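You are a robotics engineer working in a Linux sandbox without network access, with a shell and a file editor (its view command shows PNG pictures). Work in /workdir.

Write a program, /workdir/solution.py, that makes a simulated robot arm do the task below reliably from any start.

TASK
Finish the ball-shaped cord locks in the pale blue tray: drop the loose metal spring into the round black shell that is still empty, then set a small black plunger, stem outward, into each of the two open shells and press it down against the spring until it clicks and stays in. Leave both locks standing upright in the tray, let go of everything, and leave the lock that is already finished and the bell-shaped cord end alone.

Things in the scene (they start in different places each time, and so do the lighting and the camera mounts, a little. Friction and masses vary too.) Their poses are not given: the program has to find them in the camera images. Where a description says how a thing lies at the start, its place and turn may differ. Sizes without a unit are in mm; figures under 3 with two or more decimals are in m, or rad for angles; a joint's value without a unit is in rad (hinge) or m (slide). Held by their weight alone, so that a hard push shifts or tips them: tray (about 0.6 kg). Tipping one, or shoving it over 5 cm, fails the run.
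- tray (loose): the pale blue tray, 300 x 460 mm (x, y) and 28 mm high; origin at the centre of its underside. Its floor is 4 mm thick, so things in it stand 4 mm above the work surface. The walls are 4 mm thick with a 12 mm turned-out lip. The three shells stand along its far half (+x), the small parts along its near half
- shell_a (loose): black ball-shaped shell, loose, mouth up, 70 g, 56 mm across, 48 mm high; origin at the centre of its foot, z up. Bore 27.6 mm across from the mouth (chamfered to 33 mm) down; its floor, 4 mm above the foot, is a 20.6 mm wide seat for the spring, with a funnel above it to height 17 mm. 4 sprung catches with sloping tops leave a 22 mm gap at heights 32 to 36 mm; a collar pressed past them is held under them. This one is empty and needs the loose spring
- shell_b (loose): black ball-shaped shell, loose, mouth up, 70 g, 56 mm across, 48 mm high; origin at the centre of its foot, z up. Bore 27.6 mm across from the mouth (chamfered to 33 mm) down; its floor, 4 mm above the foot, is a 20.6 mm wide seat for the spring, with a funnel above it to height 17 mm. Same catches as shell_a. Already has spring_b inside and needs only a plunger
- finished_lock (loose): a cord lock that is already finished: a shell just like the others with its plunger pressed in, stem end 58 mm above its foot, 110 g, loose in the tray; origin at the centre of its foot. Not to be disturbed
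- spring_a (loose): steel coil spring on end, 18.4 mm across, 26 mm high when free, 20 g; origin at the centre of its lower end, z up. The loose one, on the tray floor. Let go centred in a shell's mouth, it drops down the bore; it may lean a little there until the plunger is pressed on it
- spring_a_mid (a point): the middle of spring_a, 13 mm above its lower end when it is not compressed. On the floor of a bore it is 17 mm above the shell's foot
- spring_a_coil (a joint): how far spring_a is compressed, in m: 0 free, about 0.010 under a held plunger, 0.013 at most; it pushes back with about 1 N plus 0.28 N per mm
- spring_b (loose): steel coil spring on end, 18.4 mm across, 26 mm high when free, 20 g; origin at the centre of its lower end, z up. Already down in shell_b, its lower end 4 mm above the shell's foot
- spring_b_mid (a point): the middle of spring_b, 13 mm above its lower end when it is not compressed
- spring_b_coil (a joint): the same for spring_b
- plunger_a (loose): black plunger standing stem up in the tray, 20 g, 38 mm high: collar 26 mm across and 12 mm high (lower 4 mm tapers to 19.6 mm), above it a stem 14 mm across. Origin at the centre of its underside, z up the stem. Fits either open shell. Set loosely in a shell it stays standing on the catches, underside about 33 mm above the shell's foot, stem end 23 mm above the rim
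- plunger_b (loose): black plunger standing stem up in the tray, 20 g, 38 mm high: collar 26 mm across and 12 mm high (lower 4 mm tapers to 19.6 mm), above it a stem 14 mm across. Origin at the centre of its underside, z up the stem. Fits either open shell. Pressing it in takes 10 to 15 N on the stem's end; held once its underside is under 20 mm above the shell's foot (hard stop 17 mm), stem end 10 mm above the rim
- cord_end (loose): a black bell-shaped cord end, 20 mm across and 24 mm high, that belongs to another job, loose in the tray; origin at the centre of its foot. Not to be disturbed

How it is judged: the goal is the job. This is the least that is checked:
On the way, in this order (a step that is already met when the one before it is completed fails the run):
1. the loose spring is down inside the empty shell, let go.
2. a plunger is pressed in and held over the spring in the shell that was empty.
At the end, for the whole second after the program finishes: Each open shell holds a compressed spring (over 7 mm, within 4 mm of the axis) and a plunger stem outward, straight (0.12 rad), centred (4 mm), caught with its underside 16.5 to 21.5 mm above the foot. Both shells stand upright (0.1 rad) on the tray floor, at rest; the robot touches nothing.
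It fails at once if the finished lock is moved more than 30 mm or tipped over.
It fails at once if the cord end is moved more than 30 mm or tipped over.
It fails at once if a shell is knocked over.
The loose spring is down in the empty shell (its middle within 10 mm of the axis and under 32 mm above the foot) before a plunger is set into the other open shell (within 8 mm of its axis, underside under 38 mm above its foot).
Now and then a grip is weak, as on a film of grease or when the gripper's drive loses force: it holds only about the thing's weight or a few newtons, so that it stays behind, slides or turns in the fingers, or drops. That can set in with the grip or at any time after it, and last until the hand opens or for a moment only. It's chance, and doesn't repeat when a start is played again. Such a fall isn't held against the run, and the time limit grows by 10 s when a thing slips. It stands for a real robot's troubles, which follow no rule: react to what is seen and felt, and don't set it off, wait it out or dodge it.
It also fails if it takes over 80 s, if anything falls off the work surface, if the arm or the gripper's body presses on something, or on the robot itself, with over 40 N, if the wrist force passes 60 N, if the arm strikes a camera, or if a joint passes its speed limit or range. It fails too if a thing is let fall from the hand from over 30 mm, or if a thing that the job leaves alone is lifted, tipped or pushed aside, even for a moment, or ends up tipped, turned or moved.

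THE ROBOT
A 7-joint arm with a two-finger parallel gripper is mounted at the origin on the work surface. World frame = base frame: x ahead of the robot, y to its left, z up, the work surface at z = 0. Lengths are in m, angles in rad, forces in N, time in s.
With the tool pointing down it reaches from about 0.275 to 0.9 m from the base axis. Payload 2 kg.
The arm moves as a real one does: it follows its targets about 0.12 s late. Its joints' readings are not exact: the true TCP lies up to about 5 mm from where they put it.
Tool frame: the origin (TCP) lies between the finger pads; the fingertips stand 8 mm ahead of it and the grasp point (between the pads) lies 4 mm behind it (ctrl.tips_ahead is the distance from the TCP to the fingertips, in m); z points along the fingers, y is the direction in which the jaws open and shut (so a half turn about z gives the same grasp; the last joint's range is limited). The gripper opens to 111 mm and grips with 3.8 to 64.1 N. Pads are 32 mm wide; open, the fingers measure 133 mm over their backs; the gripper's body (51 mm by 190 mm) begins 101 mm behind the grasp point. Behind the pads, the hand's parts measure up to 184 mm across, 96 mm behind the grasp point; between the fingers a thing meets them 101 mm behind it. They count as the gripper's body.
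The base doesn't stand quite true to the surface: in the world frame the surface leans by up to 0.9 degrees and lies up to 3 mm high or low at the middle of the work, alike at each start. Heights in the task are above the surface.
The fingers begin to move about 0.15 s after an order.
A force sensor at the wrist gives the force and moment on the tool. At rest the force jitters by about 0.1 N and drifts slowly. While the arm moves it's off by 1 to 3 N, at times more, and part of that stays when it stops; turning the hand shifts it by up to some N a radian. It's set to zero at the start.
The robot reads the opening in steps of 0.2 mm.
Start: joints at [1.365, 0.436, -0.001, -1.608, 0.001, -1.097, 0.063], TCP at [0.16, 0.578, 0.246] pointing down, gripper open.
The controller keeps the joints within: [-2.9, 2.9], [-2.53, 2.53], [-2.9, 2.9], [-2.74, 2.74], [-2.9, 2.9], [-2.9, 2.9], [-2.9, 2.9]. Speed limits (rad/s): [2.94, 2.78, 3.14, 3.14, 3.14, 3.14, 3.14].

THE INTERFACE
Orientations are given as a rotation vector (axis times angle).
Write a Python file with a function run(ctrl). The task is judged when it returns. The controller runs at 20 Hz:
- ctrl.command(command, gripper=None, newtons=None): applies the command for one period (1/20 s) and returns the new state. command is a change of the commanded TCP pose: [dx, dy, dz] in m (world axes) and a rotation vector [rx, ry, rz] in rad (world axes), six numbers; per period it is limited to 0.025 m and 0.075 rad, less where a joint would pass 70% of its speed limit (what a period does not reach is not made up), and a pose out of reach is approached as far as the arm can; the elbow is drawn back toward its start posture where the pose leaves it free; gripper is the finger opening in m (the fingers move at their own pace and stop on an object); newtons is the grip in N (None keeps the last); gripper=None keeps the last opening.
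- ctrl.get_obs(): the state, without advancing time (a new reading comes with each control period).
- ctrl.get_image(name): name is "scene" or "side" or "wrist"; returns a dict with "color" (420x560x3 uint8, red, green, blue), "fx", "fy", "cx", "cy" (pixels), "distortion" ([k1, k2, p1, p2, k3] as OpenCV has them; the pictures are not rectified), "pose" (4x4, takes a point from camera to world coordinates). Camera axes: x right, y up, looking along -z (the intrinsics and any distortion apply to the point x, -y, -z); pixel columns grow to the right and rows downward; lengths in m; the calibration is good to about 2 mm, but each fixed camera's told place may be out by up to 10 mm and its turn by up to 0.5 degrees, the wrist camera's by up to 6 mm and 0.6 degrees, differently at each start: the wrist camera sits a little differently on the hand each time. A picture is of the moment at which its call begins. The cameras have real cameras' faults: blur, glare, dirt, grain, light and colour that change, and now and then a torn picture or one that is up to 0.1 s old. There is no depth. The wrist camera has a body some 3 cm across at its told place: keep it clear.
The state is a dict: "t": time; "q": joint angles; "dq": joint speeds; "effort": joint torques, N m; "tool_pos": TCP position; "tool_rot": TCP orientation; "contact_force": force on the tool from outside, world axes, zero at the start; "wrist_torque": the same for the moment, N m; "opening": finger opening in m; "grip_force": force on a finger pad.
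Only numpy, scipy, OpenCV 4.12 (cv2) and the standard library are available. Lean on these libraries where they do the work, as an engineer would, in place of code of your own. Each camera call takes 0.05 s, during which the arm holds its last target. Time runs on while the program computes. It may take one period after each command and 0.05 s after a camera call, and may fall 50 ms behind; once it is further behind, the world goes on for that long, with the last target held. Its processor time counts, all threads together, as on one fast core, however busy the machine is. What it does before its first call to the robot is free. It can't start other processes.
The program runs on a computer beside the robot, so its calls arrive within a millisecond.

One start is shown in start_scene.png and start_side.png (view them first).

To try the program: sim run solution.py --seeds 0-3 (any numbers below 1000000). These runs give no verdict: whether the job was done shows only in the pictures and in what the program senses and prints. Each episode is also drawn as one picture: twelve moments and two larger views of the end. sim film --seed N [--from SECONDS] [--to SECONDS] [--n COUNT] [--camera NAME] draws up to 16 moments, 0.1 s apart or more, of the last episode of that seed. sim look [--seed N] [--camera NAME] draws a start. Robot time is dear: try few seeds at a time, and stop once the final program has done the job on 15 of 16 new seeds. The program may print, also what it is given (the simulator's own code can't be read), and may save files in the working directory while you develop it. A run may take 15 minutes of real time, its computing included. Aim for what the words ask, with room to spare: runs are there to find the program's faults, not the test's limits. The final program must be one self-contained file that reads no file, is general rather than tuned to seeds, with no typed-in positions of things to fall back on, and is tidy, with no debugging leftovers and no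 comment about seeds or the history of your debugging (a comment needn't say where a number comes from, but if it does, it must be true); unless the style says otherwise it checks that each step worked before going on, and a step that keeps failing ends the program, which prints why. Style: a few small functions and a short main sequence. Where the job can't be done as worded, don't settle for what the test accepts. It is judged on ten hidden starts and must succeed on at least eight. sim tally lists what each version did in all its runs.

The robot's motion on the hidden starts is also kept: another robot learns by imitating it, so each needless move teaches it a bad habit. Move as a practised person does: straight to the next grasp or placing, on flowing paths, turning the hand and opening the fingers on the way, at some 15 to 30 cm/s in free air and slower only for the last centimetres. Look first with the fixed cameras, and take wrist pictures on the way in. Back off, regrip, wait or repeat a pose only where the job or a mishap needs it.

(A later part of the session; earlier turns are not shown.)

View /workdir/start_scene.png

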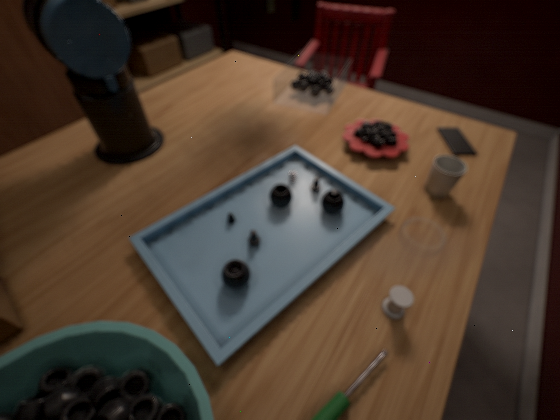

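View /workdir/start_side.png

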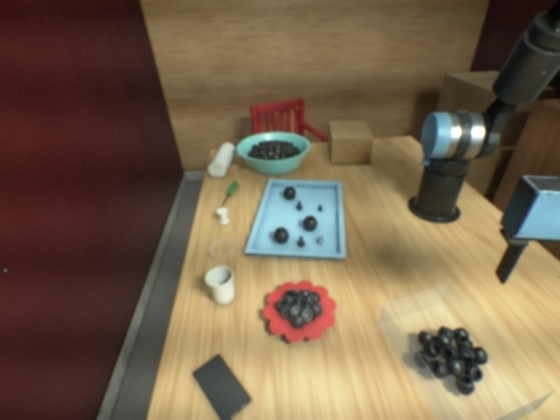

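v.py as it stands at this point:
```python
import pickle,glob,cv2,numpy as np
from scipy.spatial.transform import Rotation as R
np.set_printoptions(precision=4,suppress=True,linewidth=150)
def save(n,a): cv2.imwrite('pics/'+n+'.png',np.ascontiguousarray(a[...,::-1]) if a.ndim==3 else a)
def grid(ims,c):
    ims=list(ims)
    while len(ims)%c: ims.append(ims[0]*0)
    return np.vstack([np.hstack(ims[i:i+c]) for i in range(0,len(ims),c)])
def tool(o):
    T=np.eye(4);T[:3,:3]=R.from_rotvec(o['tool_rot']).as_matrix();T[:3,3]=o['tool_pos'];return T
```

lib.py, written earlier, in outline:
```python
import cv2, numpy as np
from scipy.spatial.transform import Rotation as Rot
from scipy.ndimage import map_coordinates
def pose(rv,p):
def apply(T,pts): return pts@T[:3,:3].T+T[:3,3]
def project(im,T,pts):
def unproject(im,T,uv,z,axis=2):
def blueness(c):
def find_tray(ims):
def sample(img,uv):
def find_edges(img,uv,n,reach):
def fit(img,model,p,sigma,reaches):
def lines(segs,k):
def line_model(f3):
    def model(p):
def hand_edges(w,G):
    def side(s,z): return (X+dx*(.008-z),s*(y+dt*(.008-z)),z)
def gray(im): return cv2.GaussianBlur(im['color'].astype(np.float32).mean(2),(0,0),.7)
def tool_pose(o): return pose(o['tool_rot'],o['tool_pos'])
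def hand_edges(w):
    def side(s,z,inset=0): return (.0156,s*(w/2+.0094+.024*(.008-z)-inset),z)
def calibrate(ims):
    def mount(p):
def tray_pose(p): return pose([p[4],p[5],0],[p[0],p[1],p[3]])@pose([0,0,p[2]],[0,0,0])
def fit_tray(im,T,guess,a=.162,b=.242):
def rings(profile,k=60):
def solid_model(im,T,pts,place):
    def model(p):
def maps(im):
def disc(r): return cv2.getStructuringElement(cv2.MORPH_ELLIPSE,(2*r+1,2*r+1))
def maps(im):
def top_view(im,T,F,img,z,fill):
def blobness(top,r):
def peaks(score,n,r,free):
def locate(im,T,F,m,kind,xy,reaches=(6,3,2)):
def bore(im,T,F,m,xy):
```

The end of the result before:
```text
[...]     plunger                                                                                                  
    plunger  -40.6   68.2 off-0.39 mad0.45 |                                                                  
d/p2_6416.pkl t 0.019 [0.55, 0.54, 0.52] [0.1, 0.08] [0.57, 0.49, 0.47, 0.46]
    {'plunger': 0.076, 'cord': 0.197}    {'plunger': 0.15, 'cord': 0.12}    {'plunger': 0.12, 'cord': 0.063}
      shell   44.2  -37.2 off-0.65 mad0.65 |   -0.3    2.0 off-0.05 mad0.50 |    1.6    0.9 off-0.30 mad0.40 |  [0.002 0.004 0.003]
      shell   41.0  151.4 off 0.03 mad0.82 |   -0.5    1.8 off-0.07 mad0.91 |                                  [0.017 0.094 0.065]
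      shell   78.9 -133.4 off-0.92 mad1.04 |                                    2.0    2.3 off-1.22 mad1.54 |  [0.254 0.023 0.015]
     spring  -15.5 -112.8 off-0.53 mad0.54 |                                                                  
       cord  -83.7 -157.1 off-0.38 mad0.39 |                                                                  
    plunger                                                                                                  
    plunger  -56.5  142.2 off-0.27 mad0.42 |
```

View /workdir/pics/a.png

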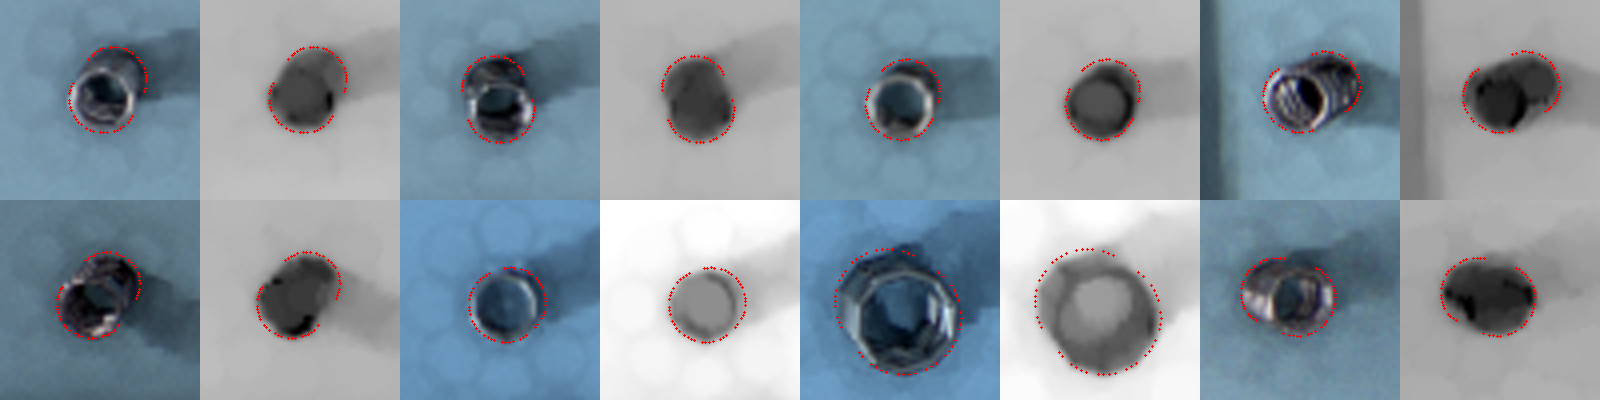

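```bash
cd /workdir; cat >> lib.py <<'E'
def hand_mask(im,M,w):
    mask=np.zeros((420,560),np.uint8)
    for s in(-1,1):
        box=[(x,s*(w/2+y),z) for x in(-.016,.016) for z,t in((.008,.0095),(-.1,.0125)) for y in(0,t)]
        cv2.fillConvexPoly(mask,cv2.convexHull(project(im,M,box).round().astype(np.int32)),1)
    mask[int(project(im,M,(.0259,0,-.1133))[1])-26:]=1
    return cv2.dilate(mask,disc(2))>0
E
cat > t4.py <<'E'
from v import *
from lib import *
import lib
from scipy.optimize import least_squares
from scipy.interpolate import CubicSpline
S=[]
for f in sorted(glob.glob('d/p2_*')):
    l,_,g=pickle.load(open(f,'rb'))
    ov=[i for i in l if i['tag']=='over']; im=ov[-1]
    M,_,_=calibrate([l[2],im]); T=tool(im['obs'])@M
    q,_=fit_tray(im,T,g); F=tray_pose(q)@pose([0,0,0],[0,0,.004])
    m=maps(im); free=(abs(GX)<.13)&(abs(GY)<.21)
    sh=peaks(blobness(-top_view(im,T,F,m['shade'],.024,1),.027),3,.045,free)
    for vi in [im]+[i for i in l if i['tag']=='low']:
        Ti=tool(vi['obs'])@M; mi=maps(vi); mi['shade'][hand_mask(vi,M,vi['obs']['opening'])]=np.nan
        for x,_ in sh:
            u=project(vi,Ti,apply(F,np.r_[x,.024]))
            if 30<u[0]<530 and 25<u[1]<225:
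                p,i=locate(vi,Ti,F,mi,'shell',x); S.append([vi,Ti,F,mi,p,u])
zs=np.arange(0,48.1,2)
def prof(a):
    t=(zs-24)/24
    return list(zip(a[0]+a[1]*t*t+a[2]*t**4+a[3]*t**3+a[4]*t,zs))
a=np.array([28,-8,-2,0,0.])
for it in range(3):
    pts=rings(prof(a),120); obs=[]
    for vi,Ti,F,mi,p,u in S:
        uv=project(vi,Ti,apply(F,pts+[*p,0])); i=(uv@DIRS.T).argmax(0)
        off,st=find_edges(mi['shade'],uv[i],DIRS,3); obs.append(((uv[i]*DIRS).sum(1)+off,np.minimum(st/.15,1),i))
    def res(x):
        pts=rings(prof(x[:5]),120)
        return np.concatenate([((project(s[0],s[1],apply(s[2],pts[o[2]]+[*p*1e-3,0]))*DIRS).sum(1)-o[0])*o[1] for s,o,p in zip(S,obs,x[5:].reshape(-1,2))]+[x[4:5]*30])
    r=least_squares(res,np.r_[a,np.ravel([s[4] for s in S])*1e3],loss='soft_l1',f_scale=.3,max_nfev=8)
    a=r.x[:5]
    for s,p in zip(S,r.x[5:].reshape(-1,2)): s[4]=p*1e-3
    print(a,np.median(abs(r.fun)))
print(np.round(prof(a),1)[::2].T)
o=[]
for vi,Ti,F,mi,p,u in S[:24]:
    g=cv2.resize(cv2.getRectSubPix((255*(vi['color']/255)**.5).astype(np.uint8),(100,100),tuple(u)),None,fx=3,fy=3,interpolation=cv2.INTER_CUBIC)
    uv=project(vi,Ti,apply(F,pts+[*p,0]));
    for e in np.r_[uv[(uv@DIRS.T).argmax(0)],project(vi,Ti,apply(F,rings([(17,48)],24)+[*p,0]))]: cv2.circle(g,tuple(((e-u+50)*3-.5).round().astype(int)),1,(255,0,0),-1)
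    o.append(g)
save('a',grid(o,6))
E
python3 t4.py
```

View /workdir/pics/a.png

```text
[27.1055 -9.0168 -2.5364  0.3445  0.0714] 0.2512198374618606
[ 27.1619 -13.5444   7.9645  -2.064    0.0002] 0.24678190330999428
[ 27.1279 -13.7251   6.8232  -1.9014  -0.0003] 0.2812676337787239
[[22.1 22.  22.9 24.4 25.8 26.8 27.1 26.7 25.6 23.9 21.8 19.8 18.3]
 [ 0.   4.   8.  12.  16.  20.  24.  28.  32.  36.  40.  44.  48. ]]
```

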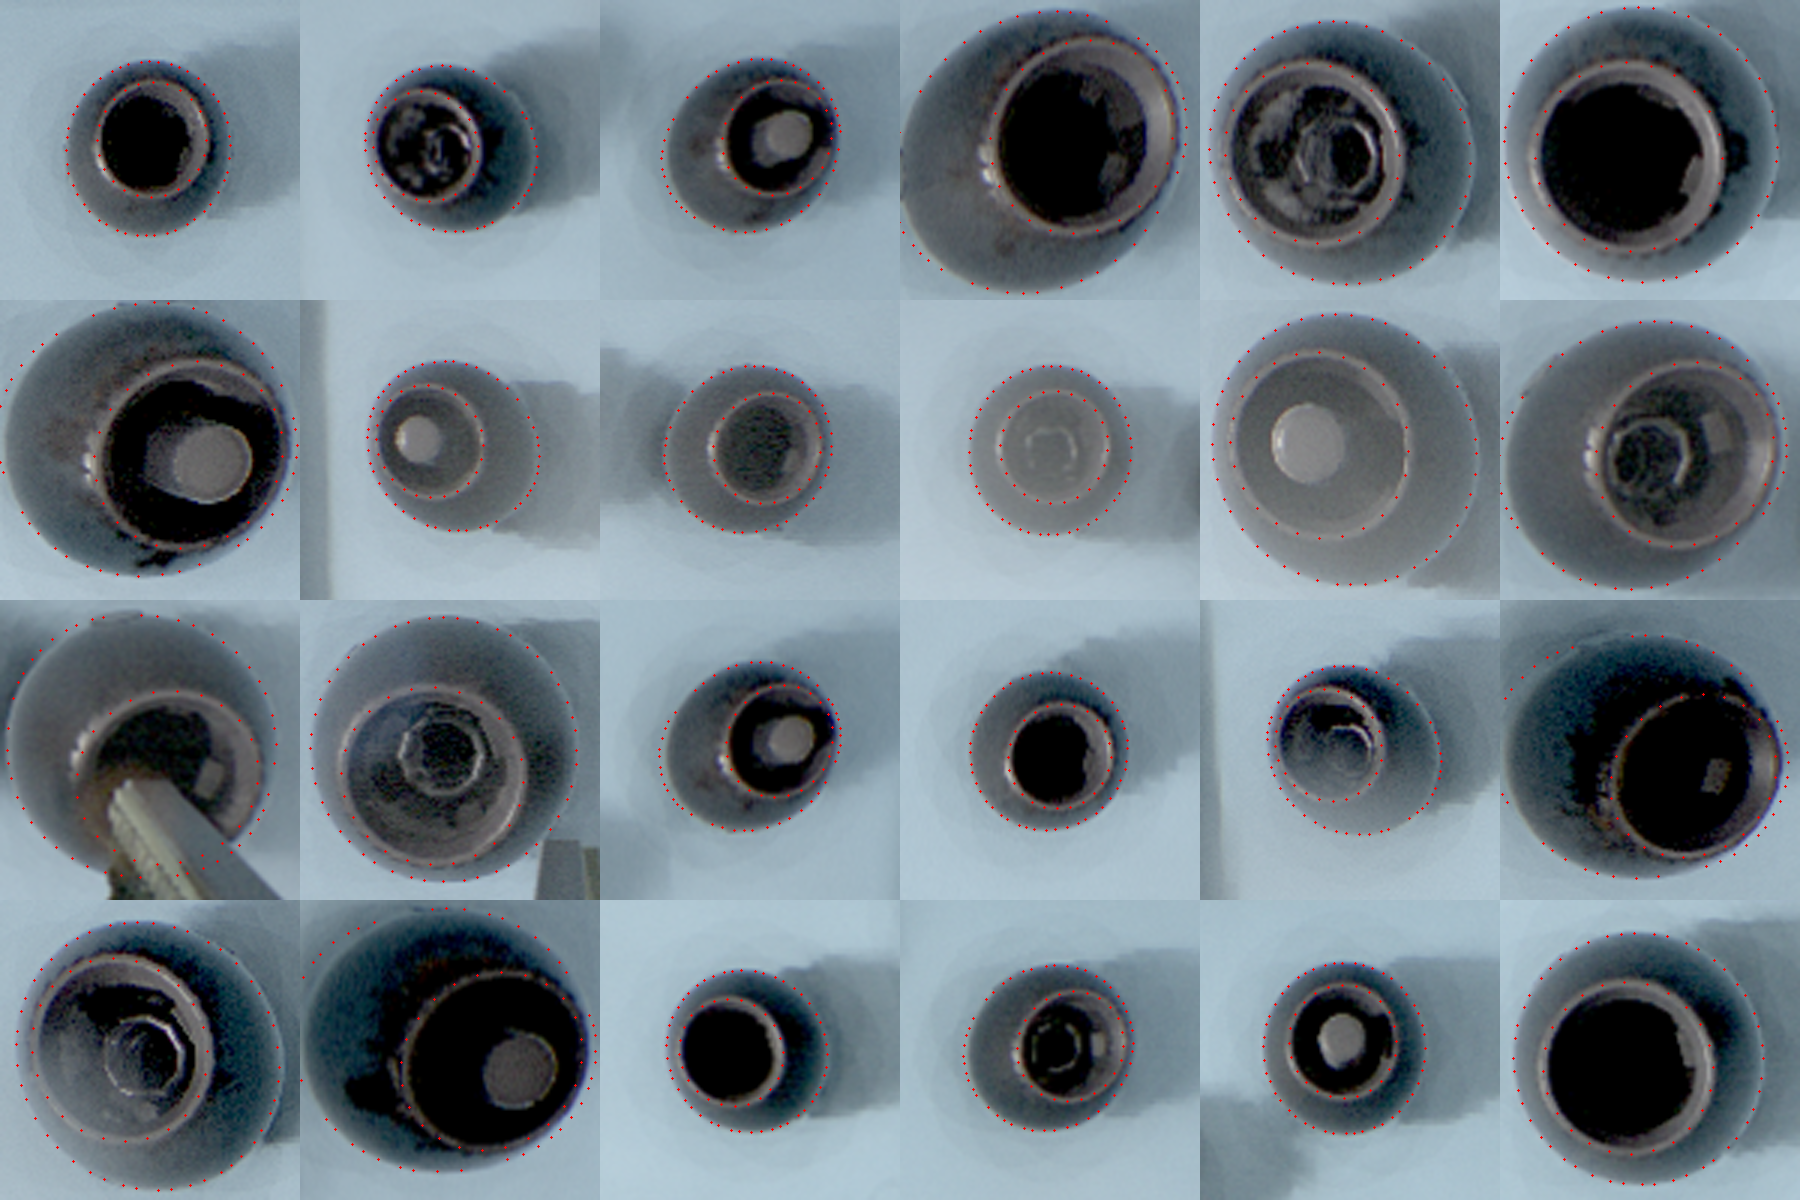

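```bash
cd /workdir; python3 - <<'E'
s=open('t4.py').read()
i=s.index('zs=np'); j=s.index('o=[]\nfor vi')
s=s[:i]+'''
zs=np.arange(0,48.1,2)
def prof(a):
    t=(zs-a[1])/24
    return list(zip(a[0]-np.where(t<0,a[2]*abs(t)**a[4],a[3]*abs(t)**a[5]),zs))
a=np.array([27.5,24,10,10,2,2,17.2])
def ridge(img,uv,n):
    s=np.arange(-3,3.01,.25); pr=np.nan_to_num(sample(img,uv[:,None]+s[:,None]*n[:,None])); return s[pr.argmax(1)],pr.max(1)
for it in range(4):
    pts=rings(prof(a),120); obs=[]; rim=rings([(a[6],48)],120)
    for vi,Ti,F,mi,p,u in S:
        uv=project(vi,Ti,apply(F,pts+[*p,0])); i=(uv@DIRS.T).argmax(0)
        off,st=find_edges(mi['shade'],uv[i],DIRS,3)
        g=vi['color'][...,1].astype(np.float32); g=cv2.GaussianBlur(g,(0,0),.8)-cv2.GaussianBlur(g,(0,0),2)
        ur=project(vi,Ti,apply(F,rim+[*p,0])); ir=(ur@DIRS.T).argmax(0); o2,s2=ridge(g,ur[ir],DIRS)
        obs.append(((uv[i]*DIRS).sum(1)+off,np.minimum(st/.15,1),i,(ur[ir]*DIRS).sum(1)+o2,np.clip(s2/4,0,1),ir))
    def res(x):
        pts=rings(prof(x[:7]),120); rim=rings([(x[6],48)],120)
        return np.concatenate([np.r_[((project(s[0],s[1],apply(s[2],pts+[*p*1e-3,0]))@DIRS.T).max(0)-o[0])*o[1],((project(s[0],s[1],apply(s[2],rim[o[5]]+[*p*1e-3,0]))*DIRS).sum(1)-o[3])*o[4]] for s,o,p in zip(S,obs,x[7:].reshape(-1,2))])
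    sp=np.zeros((96*len(S),7+2*len(S)));sp[:,:7]=1
    for k in range(len(S)): sp[96*k:96*k+96,7+2*k:9+2*k]=1
    r=least_squares(res,np.r_[a,np.ravel([s[4] for s in S])*1e3],loss='soft_l1',f_scale=.3,max_nfev=10,jac_sparsity=sp,diff_step=1e-4)
    a=r.x[:7]
    for s,p in zip(S,r.x[7:].reshape(-1,2)): s[4]=p*1e-3
    print(a,np.median(abs(r.fun.reshape(-1,2,48)),axis=(0,2)))
print(np.round(prof(a),1)[::2].T)
lib.SHAPES['shell']=rings(prof(a)[::2])
print(np.round([(locate(vi,Ti,F,mi,'shell',p)[0]-p)*1e3 for vi,Ti,F,mi,p,u in S],1).T)
'''+s[j:]
open('t4.py','w').write(s)
E
python3 t4.py
```

View /workdir/pics/a.png

```text
[27.1549 24.2026 11.3796  9.9629  2.0801  1.6996 16.8362] [0.2704 0.2641]
[27.0989 25.4325 10.932  10.2928  2.2545  1.436  16.8072] [0.3002 0.2519]
[27.0817 25.5224 11.2291 10.225   2.2697  1.4349 16.807 ] [0.2963 0.255 ]
[27.0886 25.4096 11.2545 10.1921  2.2233  1.4527 16.8005] [0.2916 0.2521]
[[14.3 18.4 21.6 24.  25.7 26.7 27.1 26.7 25.5 24.  22.1 20.1 17.8]
 [ 0.   4.   8.  12.  16.  20.  24.  28.  32.  36.  40.  44.  48. ]]
[[ 0.1  0.1 -0.   0.   0.2  0.1  0.  -0.1  0.1  0.   0.  -0.1  0.1 -0.4 -0.1  0.   0.2 -0.1  0.1 -0.1  0.1 -0.   0.1  0.  -0.  -0.4 -0.  -0.  -0.
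  -0.1  0.1 -0.2 -0.2 -0.2 -0.1 -0.2 -0.1 -0.2 -0.5  0.1 -0.   0.   0.   0.1 -0.1  0.  -0.1  0.   0.1 -0.  -0.1  0.2 -0.2 -0. ]
 [-0.5 -0.5 -0.1 -0.1  0.1 -0.5  0.1 -0.  -0.5 -0.3  0.2 -0.1 -0.2 -0.2 -0.  -0.1 -0.3  0.2  0.3  0.1 -0.4 -0.3 -0.4 -0.4  0.  -0.1 -0.2 -0.3 -0.3
  -0.4  0.1  0.  -0.2 -0.2 -0.2 -0.2  0.2  0.   0.1 -0.1 -0.4 -0.2 -1.3 -0.1 -0.4 -0.3 -0.1 -0.3 -0.5 -0.1 -0.1  0.1 -0.3  0. ]]
```

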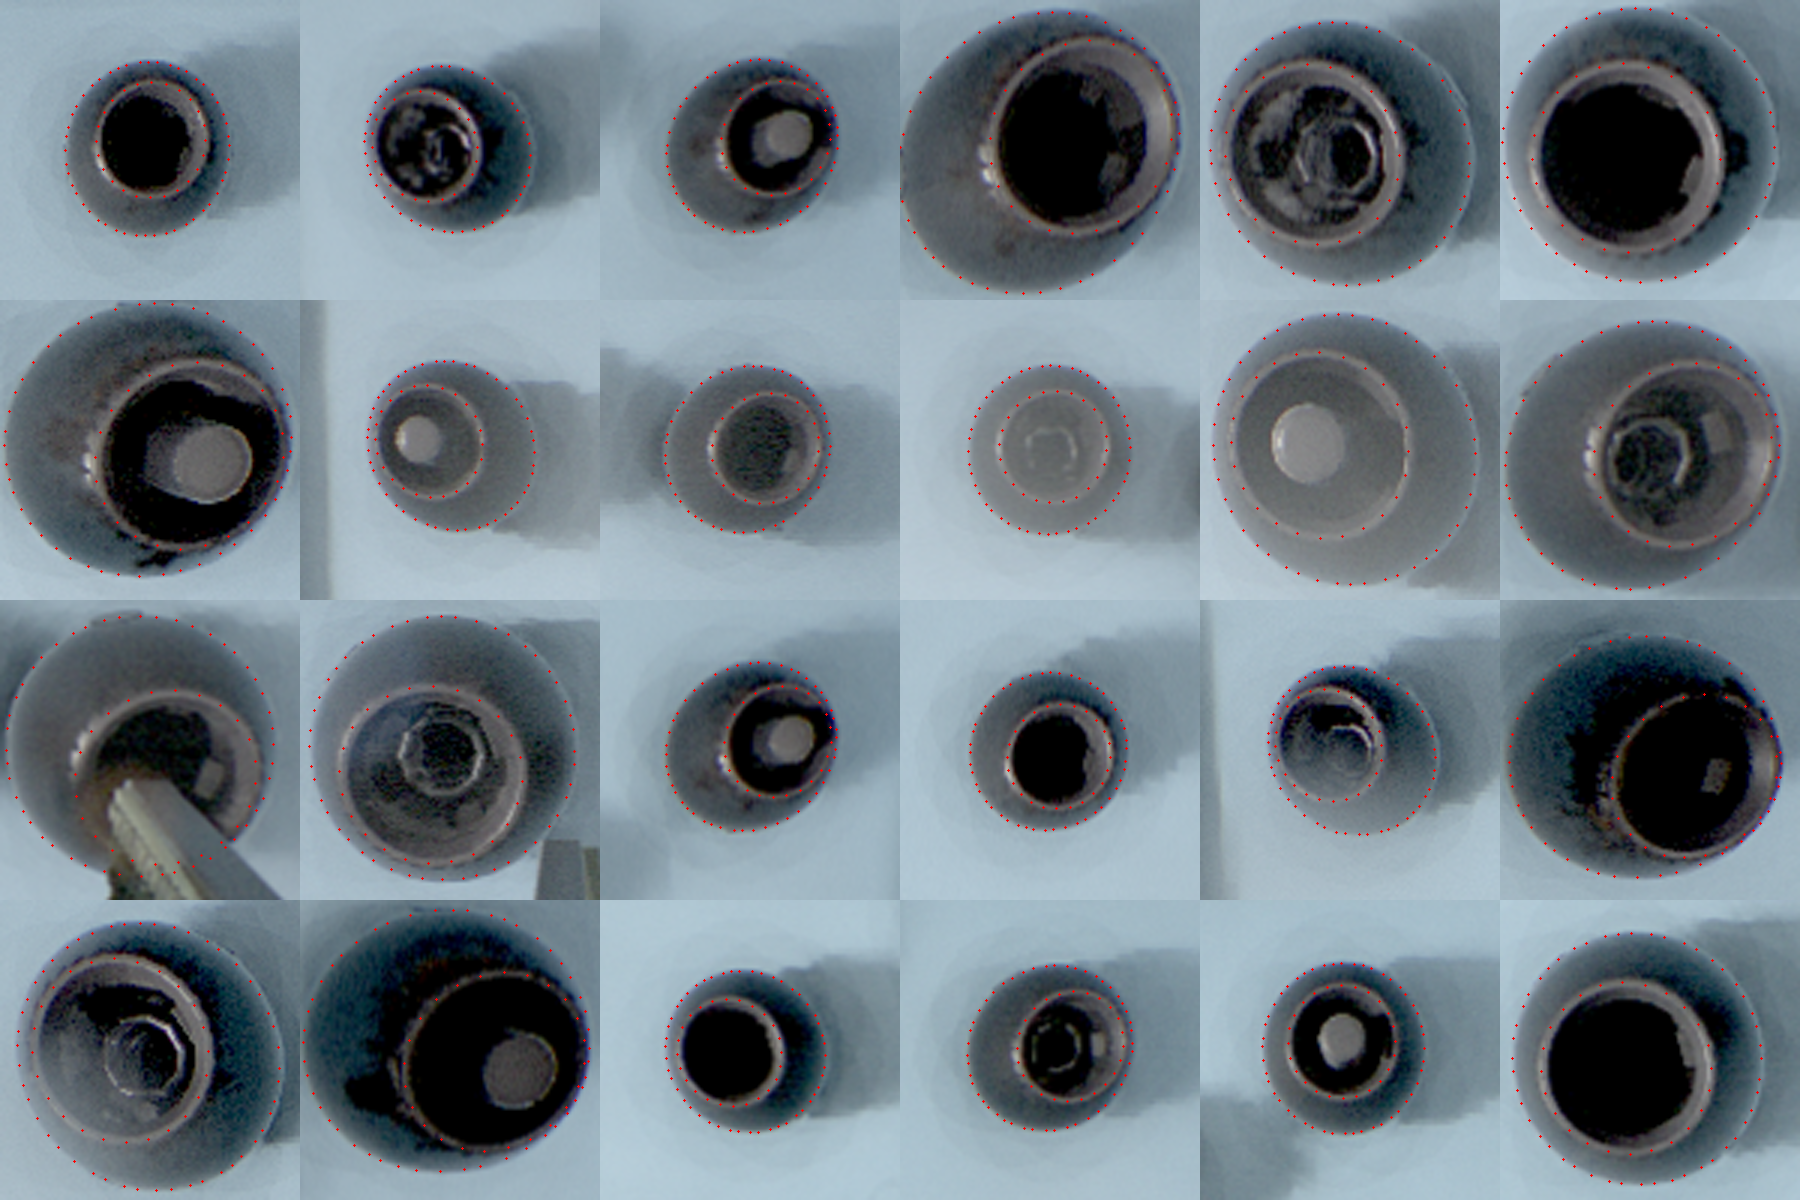

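```bash
cd /workdir; cat > solution.py <<'E'
"""Finish two ball-shaped cord locks: spring into the empty shell, then a plunger into each."""
from dataclasses import dataclass
from itertools import permutations

import cv2
import numpy as np
from scipy.spatial.transform import Rotation

cv2.setNumThreads(1)

PERIOD = 0.05
FAST, SLOW, CREEP = 0.27, 0.09, 0.035    # m/s: free air, last centimetres, into contact
OPEN = 0.040                             # finger opening round a small part
TRIES = 4

# Heights are above the tray's floor.
RIM, LOCKED_STEM, LOOSE_STEM = 0.048, 0.058, 0.071
TRAY_HALF = np.array([0.162, 0.242])     # over the lip
FLOOR_HALF = np.array([0.146, 0.226])
LIP = 0.024

# Outlines as the camera sees them: (radius, height) in mm.
PROFILES = {
    "shell": [(14.3, 0), (18.4, 4), (21.6, 8), (24, 12), (25.7, 16), (26.7, 20), (27.1, 24),
              (26.7, 28), (25.5, 32), (24, 36), (22.1, 40), (20.1, 44), (17.8, 48)],
    "plunger": [(9.5, 0), (12.7, 4), (12.7, 12), (6.7, 38)],
    "spring": [(8.8, 0.7), (8.8, 25.3)],
    "cord end": [(9.6, 0), (9.6, 4), (4.5, 24)],
}
LENGTH = {"spring": 0.026, "plunger": 0.038}
WIDTH = {"spring": 0.0184, "plunger": 0.014}     # where it is gripped
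GRIP_AT = {"spring": 0.020, "plunger": 0.021}    # fingertips above its lower end
SET_AT = {"spring": 0.030, "plunger": 0.0335}    # its lower end when let go in a shell


class Mishap(Exception):
    """A step did not work."""


@dataclass(eq=False)
class Thing:
    kind: str
    xy: np.ndarray      # in the tray's frame


# ---------------------------------------------------------------- geometry

def pose(rotvec=(0, 0, 0), position=(0, 0, 0)):
    matrix = np.eye(4)
    matrix[:3, :3], matrix[:3, 3] = Rotation.from_rotvec(rotvec).as_matrix(), position
    return matrix


def apply(matrix, points):
    return np.asarray(points) @ matrix[:3, :3].T + matrix[:3, 3]


def circle(count):
    angles = np.linspace(0, 2 * np.pi, count, endpoint=False)
    return np.c_[np.cos(angles), np.sin(angles)]


def rings(profile, count=60):
    return np.concatenate([np.c_[r * circle(count), np.full(count, z)] for r, z in profile]) / 1000


def disc(radius):
    return cv2.getStructuringElement(cv2.MORPH_ELLIPSE, (2 * radius + 1, 2 * radius + 1))


SHAPES = {kind: rings(profile) for kind, profile in PROFILES.items()}
DIRECTIONS = circle(48)
CELL = 0.002
GRID = np.dstack(np.mgrid[-0.15:0.151:CELL, -0.23:0.231:CELL])     # top view of the tray


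# ---------------------------------------------------------------- fitting models to pictures

def project(picture, camera, points):
    local = (np.asarray(points) - camera[:3, 3]) @ camera[:3, :3]
    x, y = -local[..., 0] / local[..., 2], local[..., 1] / local[..., 2]
    k1, k2, p1, p2, k3 = picture["distortion"]
    r = x * x + y * y
    k = 1 + r * (k1 + r * (k2 + r * k3))
    return np.stack([picture["fx"] * (x * k + 2 * p1 * x * y + p2 * (r + 2 * x * x)) + picture["cx"],
                     picture["fy"] * (y * k + 2 * p2 * x * y + p1 * (r + 2 * y * y)) + picture["cy"]], -1)


def sample(image, pixels):
    return cv2.remap(image, pixels.astype(np.float32), None, cv2.INTER_LINEAR, borderValue=np.nan)


def blueness(picture):
    color = cv2.GaussianBlur(picture["color"].astype(np.float32), (0, 0), 0.7)
    return (color[..., 2] - color[..., 0]) / (color[..., 2] + color[..., 0] + 20)


def find_edges(image, pixels, normals, reach):
    """Offset and strength of the steepest dark-to-light step along each normal."""
    steps = np.arange(-reach - 1, reach + 1.1, 0.5)
    profiles = sample(image, pixels[:, None] + steps[:, None] * normals[:, None])
    slopes = np.nan_to_num(profiles[:, 2:] - profiles[:, :-2])
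    best = slopes[:, 1:-1].argmax(1) + 1
    a, b, c = (slopes[np.arange(len(best)), best + i] for i in (-1, 0, 1))
    offsets = steps[best + 1] + 0.5 * np.clip(0.5 * (a - c) / np.minimum(a - 2 * b + c, -1e-9), -1, 1)
    return offsets, np.where(np.isnan(profiles).any(1), 0, np.maximum(b, 0))


def fit_edges(image, outline, guess, spread, reaches):
    """Robust fit of outline(p) -> (pixels, outward normals). Returns p and the edge support."""
    p, spread = np.array(guess, float), np.array(spread)
    for reach in reaches:
        pixels, normals = outline(p)
        offsets, strength = find_edges(image, pixels, normals, reach)
        jac = np.stack([((outline(p + d / 1000)[0] - pixels) * normals).sum(1) * 1000
                        for d in np.diag(spread)], 1)
        weights = trust = np.minimum(strength / (np.percentile(strength, 75) + 1e-6), 1)
        for scale in (reach / 2, reach / 4, 0.5, 0.5):
            step = np.linalg.solve((jac.T * weights) @ jac + np.eye(len(p)),
                                   (jac.T * weights) @ offsets + (guess - p) / spread)
            misfit = offsets - jac @ step
            weights = trust / (1 + (misfit / scale) ** 2) ** 2
        p = p + step * spread
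    return p, np.mean(strength * np.exp(-misfit ** 2))


def line_outline(pixels):
    """Points and left-hand normals of projected straight edges, shaped (edge, point, 2)."""
    along = pixels[:, -1] - pixels[:, 0]
    normals = along[:, ::-1] * (1, -1) / np.linalg.norm(along, axis=1)[:, None]
    return pixels.reshape(-1, 2), np.repeat(normals, pixels.shape[1], 0)


def edge_points(ends, count):
    ends = np.array(ends)
    return np.linspace(ends[:, 0], ends[:, 1], count, axis=1)


def find_tray(pictures):
    """Rough (x, y, yaw) of the tray: the best blue rectangle in the fixed cameras' top view."""
    cell = 0.006
    xs, ys = np.mgrid[0.1:1:cell, -0.55:0.55:cell]
    plane = np.dstack([xs, ys, np.full_like(xs, 0.028)])
    top = sum(np.nan_to_num(sample(blueness(p), project(p, p["pose"], plane))).clip(-0.1, 0.1)
              for p in pictures)
    offsets = np.dstack(np.mgrid[-54:55, -54:55]) * cell
    matches = []
    for yaw in np.radians(np.arange(-88, 92, 4)):
        outside = (abs(offsets @ pose((0, 0, yaw))[:2, :2]) - TRAY_HALF).max(2)
        kernel = -np.sign(outside) * (abs(outside) < 0.03)
        score = cv2.filter2D(top, -1, kernel / abs(kernel).sum())
        matches.append((score.max(), xs.flat[score.argmax()], ys.flat[score.argmax()], yaw))
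    score, *place = max(matches)
    if score < 0.04:
        raise Mishap("the fixed cameras do not see the tray")
    return place


def calibrate_mount(picture, state):
    """The wrist camera's true pose on the hand, from the edges of the open fingers and the palm."""
    def finger(side, z, inset=0.0):
        return 0.0156, side * (state["opening"] / 2 + 0.0096 - 0.024 * z - inset), z

    edges = edge_points([(finger(-1, 0.008, 0.001), finger(-1, 0.008, 0.0045)),
                         (finger(1, 0.008, 0.0045), finger(1, 0.008, 0.001)),
                         (finger(-1, -0.05), finger(-1, 0.005)), (finger(1, 0.005), finger(1, -0.04)),
                         ((0.0259, -0.04, -0.1133), (0.0259, 0.008, -0.1133))], 16)
    told = np.linalg.inv(pose(state["tool_rot"], state["tool_pos"])) @ picture["pose"]

    def mount(p):
        return pose(position=p[:3]) @ told @ pose(p[3:])

    def outline(p):
        return line_outline(project(picture, mount(p), edges))

    gray = cv2.GaussianBlur(picture["color"].astype(np.float32).mean(2), (0, 0), 0.7)
    shifts = np.mgrid[-8:9, -8:9, -8:9:2].reshape(3, -1).T / 1000
    pixels = project(picture, told, edges.reshape(-1, 3) - shifts[:, None])
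    normals, level = outline(np.zeros(6))[1], np.log(gray + 10)
    contrast = np.nan_to_num(sample(level, pixels + 2 * normals) - sample(level, pixels - 2 * normals))
    guess = np.r_[shifts[contrast.clip(-0.5, 0.5).mean(1).argmax()], 0, 0, 0]
    return mount(fit_edges(gray, outline, guess, [0.02] * 6, (5, 2, 2))[0])


def fit_tray(picture, camera, guess):
    """The frame at the middle of the tray's floor, from the outer edge of its lip."""
    a, b = TRAY_HALF
    edges = edge_points([((0.01 - a, b, LIP), (a - 0.06, b, LIP)), ((a - 0.06, -b, LIP), (0.01 - a, -b, LIP)),
                         ((-a, 0.01 - b, LIP), (-a, -0.13, LIP)), ((-a, 0.04, LIP), (-a, b - 0.01, LIP))], 30)

    def frame(p):
        return pose((p[4], p[5], 0), (p[0], p[1], p[3])) @ pose((0, 0, p[2]))

    def outline(p):
        return line_outline(project(picture, camera, apply(frame(p), edges)))

    p, support = fit_edges(-blueness(picture), outline, np.r_[guess, 0.004, 0, 0],
                           (0.1, 0.1, 0.3, 0.03, 0.01, 0.01), (30, 8, 3, 2))
    if support < 0.03:
        raise Mishap("the wrist camera does not see the tray's edge")
    return frame(p)


class View:
    """A wrist picture in the tray's frame, with the hand and what it holds blanked out."""

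    def __init__(self, picture, hand, mount, opening, held=None):
        self.picture, self.hand, self.camera = picture, hand, hand @ mount
        color = picture["color"].astype(np.float32)
        light = cv2.GaussianBlur(color[..., 1] + color[..., 2], (0, 0), 0.7)
        floor = cv2.resize(light, None, fx=0.125, fy=0.125, interpolation=cv2.INTER_AREA)
        floor = cv2.blur(cv2.morphologyEx(floor, cv2.MORPH_CLOSE, np.ones((19, 19))), (5, 5))
        floor = cv2.resize(floor, light.shape[::-1]) + 1
        red = cv2.GaussianBlur(color[..., 0], (0, 0), 0.5) * 2 / floor
        tint = cv2.GaussianBlur(color[..., 2] - color[..., 0], (0, 0), 0.7) * 4 / floor
        self.shade = light / floor                                      # black things are low
        self.glint = cv2.morphologyEx(red, cv2.MORPH_TOPHAT, disc(2))   # thin bright lines are high
        self.wire = self.glint + cv2.morphologyEx(red, cv2.MORPH_BLACKHAT, disc(2))
        self.steel = cv2.morphologyEx(tint - self.wire / 2, cv2.MORPH_OPEN, disc(4))    # a coil is low

        blocks = [[(x, side * (opening / 2 + y), z) for x in (-0.016, 0.016)
                   for z, back in ((0.008, 0.0095), (-0.1, 0.0125)) for y in (0, back)] for side in (-1, 1)]
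        if held:
            blocks.append(SHAPES[held] * (1, 1, -1) + (0, 0, 0.008 + GRIP_AT[held]))
        hidden = np.zeros(light.shape, np.uint8)
        for block in blocks:
            cv2.fillConvexPoly(hidden, cv2.convexHull(project(picture, mount, block).round().astype(np.int32)), 1)
        hidden[int(project(picture, mount, (0.0259, 0, -0.1133))[1]) - 24:] = 1
        hidden = cv2.dilate(hidden, disc(2)) > 0
        for image in (self.shade, self.glint, self.wire, self.steel):
            image[hidden] = np.nan

    def pixels(self, points):
        return project(self.picture, self.camera, points)

    def at(self, image, points):
        return sample(image, self.pixels(points)[None])[0]

    def locate(self, kind, xy):
        """Fit the outline of a standing thing near xy. Returns its place and the edge support."""
        def outline(p):
            pixels = self.pixels(SHAPES[kind] + np.r_[p, 0])
            return pixels[(pixels @ DIRECTIONS.T).argmax(0)], DIRECTIONS
        return fit_edges(self.steel if kind == "spring" else self.shade, outline, xy, (0.01, 0.01), (7, 3, 2))

    def blobs(self, image, height, radius):
        """How much each place in the tray stands out from its surroundings, as a disc."""
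        top = sample(image, self.pixels(np.dstack([GRID, np.full(GRID.shape[:2], height)])))
        top = np.nan_to_num(top, nan=np.nanmedian(top))
        distance = np.hypot(*np.mgrid[-20:21, -20:21]) * CELL
        inner, outer = distance < radius, abs(distance - radius - 0.005) < 0.003
        return cv2.filter2D(top, -1, inner / inner.sum() - outer / outer.sum())

    def stem_seen(self, shell, height):
        """How much brighter than the bore round it a stem's end at this height is."""
        end = self.at(self.shade, rings([(r, height * 1000) for r in (1, 3, 5)], 24) + np.r_[shell.xy, 0])
        bore = self.at(self.shade, rings([(r, RIM * 1000) for r in (6, 9, 12)], 24) + np.r_[shell.xy, 0])
        return np.nanpercentile(end, 30) - np.nanpercentile(bore, 20)

    def spring_seen(self, shell):
        """How much the top coil of a seated spring glints, where it shows through the mouth."""
        coil = rings([(r, 29) for r in (7.3, 8.3, 9.3)], 48) + np.r_[shell.xy, 0]
        eye = self.camera[:3, 3]
        at_rim = coil + (eye - coil) * (RIM - 0.029) / (eye[2] - 0.029)
        shown = np.linalg.norm(at_rim[48:96, :2] - shell.xy, axis=1) < 0.012
        inside = self.at(self.glint, rings([(r, 29) for r in (1, 3, 5)], 24) + np.r_[shell.xy, 0])
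        return np.nanmean(self.at(self.glint, coil).reshape(3, -1).max(0)[shown]) - np.nanmedian(inside)


def best_place(score, others):
    """The highest score in the tray away from the other things, and where it is."""
    free = (abs(GRID) < FLOOR_HALF - 0.008).all(2)
    for other in others:
        free &= np.linalg.norm(GRID - other.xy, axis=2) > (0.045 if other.kind == "shell" else 0.024)
    index = np.unravel_index(np.where(free, score, -1).argmax(), score.shape)
    return GRID[index], score[index]


def survey(views):
    """Find all things. Returns them, and the empty shell, the one with a spring, the spring, the plungers."""
    view, things = views[-1], []

    def add(kinds, score):
        xy, _ = best_place(score, things)
        fits = {kind: view.locate(kind, xy) for kind in kinds}
        things.append(Thing(kinds[0], fits[kinds[0]][0]))
        return things[-1], fits

    balls = -view.blobs(view.shade, 0.024, 0.027)
    shells = [add(["shell"], balls)[0] for _ in range(3)]
    spring, _ = add(["spring"], view.blobs(view.wire, 0.013, 0.010))
    dots = -view.blobs(view.shade, 0.010, 0.011)
    small = [add(["plunger", "cord end"], dots) for _ in range(3)]
    small.sort(key=lambda found: found[1]["plunger"][1] - found[1]["cord end"][1])
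    small[0][0].kind, small[0][0].xy = "cord end", small[0][1]["cord end"][0]
    shells.remove(max(shells, key=lambda shell: view.stem_seen(shell, LOCKED_STEM)))
    empty, sprung = sorted(shells, key=lambda shell: sum(v.spring_seen(shell) for v in views))
    return things, empty, sprung, spring, [found[0] for found in small[1:]]


# ---------------------------------------------------------------- moving

class Robot:
    """Moves the fingertips in the tray's frame by smooth strokes, which may overlap."""

    def __init__(self, ctrl):
        self.ctrl, self.state = ctrl, ctrl.get_obs()
        self.mount = calibrate_mount(ctrl.get_image("wrist"), self.state)
        self.tray = np.eye(4)
        self.target = self.tips()       # world pose last sent
        self.plan = np.zeros((0, 6))    # changes still to send
        self.opening, self.newtons, self.held = None, 20.0, None

    def tips(self):
        return pose(self.state["tool_rot"], self.state["tool_pos"]) @ pose(position=(0, 0, self.ctrl.tips_ahead))

    def place(self):
        return apply(np.linalg.inv(self.tray), self.tips()[:3, 3])

    def goal(self):
        return apply(np.linalg.inv(self.tray), self.target[:3, 3] + self.plan[:, :3].sum(0))

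    def stroke(self, xy=None, z=None, turn=None, speed=FAST, start=0):
        """Plan a move that begins `start` periods from now. Returns the period in which it ends."""
        goal = self.goal()
        shift = np.r_[goal[:2] if xy is None else xy, goal[2] if z is None else z] - goal
        spin = np.zeros(3)
        if turn is not None:
            spin = Rotation.from_matrix(self.tray[:3, :3] @ turn @ self.target[:3, :3].T).as_rotvec()
        count = int(np.ceil(max(np.linalg.norm(shift) / speed, np.linalg.norm(spin) / 1.1, PERIOD) / PERIOD))
        weights = np.convolve(np.ones(count), np.hanning(8 if speed > SLOW else 6)[1:-1])
        start = max(start, 0)
        end = start + len(weights)
        self.plan = np.pad(self.plan, ((0, max(end - len(self.plan), 0)), (0, 0)))
        self.plan[start:end] += np.outer(weights / weights.sum(), np.r_[self.tray[:3, :3] @ shift, spin])
        return end

    def step(self):
        change, self.plan = self.plan[:1].sum(0), self.plan[1:]
        before = self.target[:3, 2].copy()
        self.target[:3, :3] = pose(change[3:])[:3, :3] @ self.target[:3, :3]
        self.target[:3, 3] += change[:3]
        swing = (self.target[:3, 2] - before) * self.ctrl.tips_ahead
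        self.state = self.ctrl.command(np.r_[change[:3] - swing, change[3:]], self.opening, self.newtons)
        if self.held and self.state["opening"] < WIDTH[self.held] - 0.005:
            raise Mishap(f"the {self.held} slipped out of the fingers")

    def advance(self, periods=None):
        for _ in range(len(self.plan) if periods is None else periods):
            self.step()

    def lower(self, z, speed, newtons):
        """Go down to z, or until something pushes back. Returns the greatest force felt."""
        self.stroke(z=z, speed=speed)
        zero, peak = self.state["contact_force"][2], 0.0
        for _ in range(len(self.plan) + 2):
            self.step()
            force = self.state["contact_force"][2] - zero
            peak = max(peak, force)
            if force > newtons:
                self.plan = np.r_[self.tips()[:3, 3] - self.target[:3, 3], 0, 0, 0][None]
                self.step()
                break
        return peak

    def fingers(self, opening):
        """Open or shut the fingers and wait until they have stopped."""
        self.opening = opening
        self.advance(4)
        for _ in range(30):
            before = self.state["opening"]
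            self.step()
            if abs(self.state["opening"] - before) < 0.0005:
                break

    def photo(self):
        state, picture = self.ctrl.get_obs(), self.ctrl.get_image("wrist")
        return picture, pose(state["tool_rot"], state["tool_pos"]), state["opening"]

    def view(self, photo=None):
        picture, hand, opening = photo or self.photo()
        return View(picture, np.linalg.inv(self.tray) @ hand, self.mount, opening, self.held)


def pointing_down(yaw=0.0):
    return Rotation.from_euler("xz", (np.pi, yaw)).as_matrix()


def travel(robot, xy, z, clear, turn=None):
    """Rise to the clear height, cross and come down to z in one arc. Returns just before its end."""
    rise = 0
    if robot.goal()[2] < clear:
        rise = robot.stroke(z=clear) - 6
        end = robot.stroke(xy, turn=turn, start=rise)
    else:
        end = robot.stroke(xy, max(z, clear), turn)
    robot.stroke(z=z, speed=SLOW, start=end - 4)
    robot.advance(end - 1)


def home_in(robot, thing):
    """Measure a thing's place again from close by while the hand comes down, and steer to it."""
    fits = []
    for _ in range(3):
        fits.append(robot.view().locate(thing.kind, thing.xy))
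        robot.step()
    print(thing.kind, [(np.round((xy - thing.xy) * 1000, 1), round(s, 3)) for xy, s in fits])
    places = [xy for xy, support in fits if support > 0.02]
    if len(places) < 2:
        raise Mishap(f"the {thing.kind} is not where it was")
    thing.xy = np.median(places, 0)
    robot.stroke(thing.xy, speed=SLOW)


# ---------------------------------------------------------------- the job

def look_over_tray(robot):
    x, y, yaw = find_tray([robot.ctrl.get_image(name) for name in ("scene", "side")])
    robot.tray, robot.opening = pose((0, 0, yaw), (x, y, 0.004)), OPEN
    robot.stroke((-0.068, -0.023), 0.27, pointing_down())
    robot.advance(len(robot.plan) + 1)
    photos = [robot.photo() for _ in range(2)]
    picture, hand, _ = photos[-1]
    robot.tray = fit_tray(picture, hand @ robot.mount, (x, y, yaw))
    return survey([robot.view(photo) for photo in photos])


def pick(robot, part):
    robot.opening = OPEN
    travel(robot, part.xy, LENGTH[part.kind] + 0.015, LOCKED_STEM + 0.018, pointing_down())
    home_in(robot, part)
    if robot.lower(GRIP_AT[part.kind], SLOW, 6) > 6:
        raise Mishap(f"the fingers met something on the way down to the {part.kind}")
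    robot.fingers(0.0)
    print("grip", robot.state["opening"], robot.place())
    if abs(robot.state["opening"] - WIDTH[part.kind]) > 0.003:
        raise Mishap(f"the fingers missed the {part.kind}")
    robot.held = part.kind


def insert(robot, part, shell):
    grip = GRIP_AT[part.kind]
    travel(robot, shell.xy, RIM + grip + 0.012, LOCKED_STEM + LENGTH[part.kind] + 0.004)
    home_in(robot, shell)
    robot.advance(2)
    force = robot.lower(SET_AT[part.kind] + grip, 0.06, 4)
    print("set", force, robot.place())
    robot.held = None
    robot.fingers(WIDTH[part.kind] + 0.012)


def press(robot, shell):
    robot.advance(robot.stroke(z=LOOSE_STEM + 0.005) - 2)
    robot.fingers(0.0)
    force = robot.lower(0.0565, CREEP, 20)
    print("press", force, robot.place())
    force = robot.lower(0.050, 0.004, 15)
    print("press", force, robot.place())


def run(ctrl):
    robot = Robot(ctrl)
    things, empty, sprung, spring, plungers = look_over_tray(robot)
    print(robot.tray[:3, 3], [(t.kind, t.xy.round(3)) for t in things], empty, sprung)
    pick(robot, spring)
    insert(robot, spring, empty)
    for plunger, shell in zip(plungers, (empty, sprung)):
        pick(robot, plunger)
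        insert(robot, plunger, shell)
        press(robot, shell)
    robot.stroke(z=0.12)
    robot.advance()
    robot.view()
E
cat > rec.py <<'E'

import pickle as _pk, os as _os, time as _tm, traceback as _tb
_run=run
class _Rec:
    def __init__(s,c): s.c=c; s.tips_ahead=c.tips_ahead; s.tr=[]; s.ims=[]
    def get_obs(s): return s.c.get_obs()
    def command(s,*a,**k):
        o=s.c.command(*a,**k); s.tr.append((o,a)); return o
    def get_image(s,n):
        o=s.c.get_obs(); im=s.c.get_image(n); s.ims.append(dict(im,obs=o,name=n)); return im
def run(ctrl):
    r=_Rec(ctrl)
    try: _run(r)
    except Exception: print(_tb.format_exc()[-700:])
    finally:
        n='d/r_%d_%d.pkl'%(_tm.time()%1e6,_os.getpid()); _pk.dump((r.ims,r.tr),open(n,'wb')); print(n)
E
cat > go.sh <<'E'
cat solution.py rec.py > dev.py; sim run dev.py --seeds $1
E
sh go.sh 4-5
```

```text
seed 4: ran (7.11 s, 0.06 s of it while the program computed)
  peaks (forces smoothed over 0.04 s; joint_speed as a share of its limit): {'wrist_N': 3.64, 'joint_speed': 0.21}
  printed:
    [ 0.54639609 -0.05113498  0.00993139] [('shell', array([0.057, 0.148])), ('shell', array([-0.039, -0.164])), ('shell', array([0.075, 0.002])), ('spring', array([-0.064,  0.167])), ('plunger', array([-0.047,  0.017])), ('cord end', array([-0.069, -0.049])), ('plunger', array([-0.089, -0.111]))] Thing(kind='shell', xy=array([-0.03903989, -0.16373776])) Thing(kind='shell', xy=array([0.05732641, 0.14789443]))
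    spring [(array([-2.1,  3. ]), np.float64(0.097)), (array([-1.9,  3.3]), np.float64(0.167)), (array([-1.9,  3.5]), np.float64(0.182))]
    grip 0.000398 [-0.06568715  0.17070241  0.02027972]
    Traceback (most recent call last):
      File "/workdir/dev.py", line 486, in run
        try: _run(r)
             ~~~~^^^
      File "/workdir/dev.py", line 465, in run
        pick(robot, spring)
        ~~~~^^^^^^^^^^^^^^^
      File "/workdir/dev.py", line 437, in pick
        raise Mishap(f"the fingers missed the {part.kind}")
    program.Mishap: the fingers missed the spring
    
    d/r_222139_18631.pkl
seed 5: ran (25.91 s, 0.06 s of it while the program computed)
  peaks (forces smoothed over 0.04 s; joint_speed as a share of its limit): {'wrist_N': 17.71, 'joint_speed': 0.21}
  printed:
    [0.56947923 0.01398682 0.00906715] [('shell', array([0.041, 0.004])), ('shell', array([0.058, 0.154])), ('shell', array([ 0.043, -0.142])), ('spring', array([-0.099,  0.099])), ('cord end', array([-0.054, -0.056])), ('plunger', array([-0.033,  0.122])), ('plunger', array([-0.083, -0.128]))] Thing(kind='shell', xy=array([0.04078725, 0.00417745])) Thing(kind='shell', xy=array([ 0.04282318, -0.14162885]))
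    spring [(array([-2.4,  2.6]), np.float64(0.147)), (array([-2.6,  2.8]), np.float64(0.143)), (array([-2.4,  3. ]), np.float64(0.195))]
    grip 0.015522000000000001 [-0.10110341  0.10248953  0.02043204]
    shell [(array([-0.5,  3. ]), np.float64(0.04)), (array([0.4, 2.6]), np.float64(0.079)), (array([0.4, 2.7]), np.float64(0.088))]
    set 0.6357409827082022 [0.04067672 0.00664605 0.04936699]
    plunger [(array([-1.1,  1.5]), np.float64(0.026)), (array([-1.6,  3.9]), np.float64(0.082)), (array([-1.3,  4.3]), np.float64(0.114))]
    grip 0.013333000000000001 [-0.03380947  0.12585417  0.02098311]
    shell [(array([-0.3, -0.3]), np.float64(0.043)), (array([ 0. , -0.4]), np.float64(0.082)), (array([ 0.1, -0.3]), np.float64(0.093))]
    set 0.7146585705275614 [0.04070554 0.00640949 0.0537522 ]
    press 4.735299335996851 [0.04117733 0.00661342 0.05639172]
    press 13.897479062513732 [0.04217951 0.00661012 0.05141353]
    plunger [(array([0.4, 0.6]), np.float64(0.071)), (array([0.8, 0.7]), np.float64(0.119)), (array([0.8, 0.7]), np.float64(0.133))]
    grip 0.013333000000000001 [-0.08272407 -0.12733724  0.02084298]
    shell [(array([0.7, 1. ]), np.float64(0.056)), (array([1.6, 0.9]), np.float64(0.079)), (array([1.7, 0.9]), np.float64(0.09))]
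    set 0.6258908693489595 [ 0.04384562 -0.14076971  0.05381919]
    press 4.398975130122885 [ 0.04439613 -0.14070731  0.05639469]
    press 14.500189816841075 [ 0.04525857 -0.14091692  0.05130794]
    d/r_222160_18632.pkl
seed 4 drawn, picture: /workdir/pics/film_15_4.png
seed 5 drawn, picture: /workdir/pics/film_15_5.png
2 run
```

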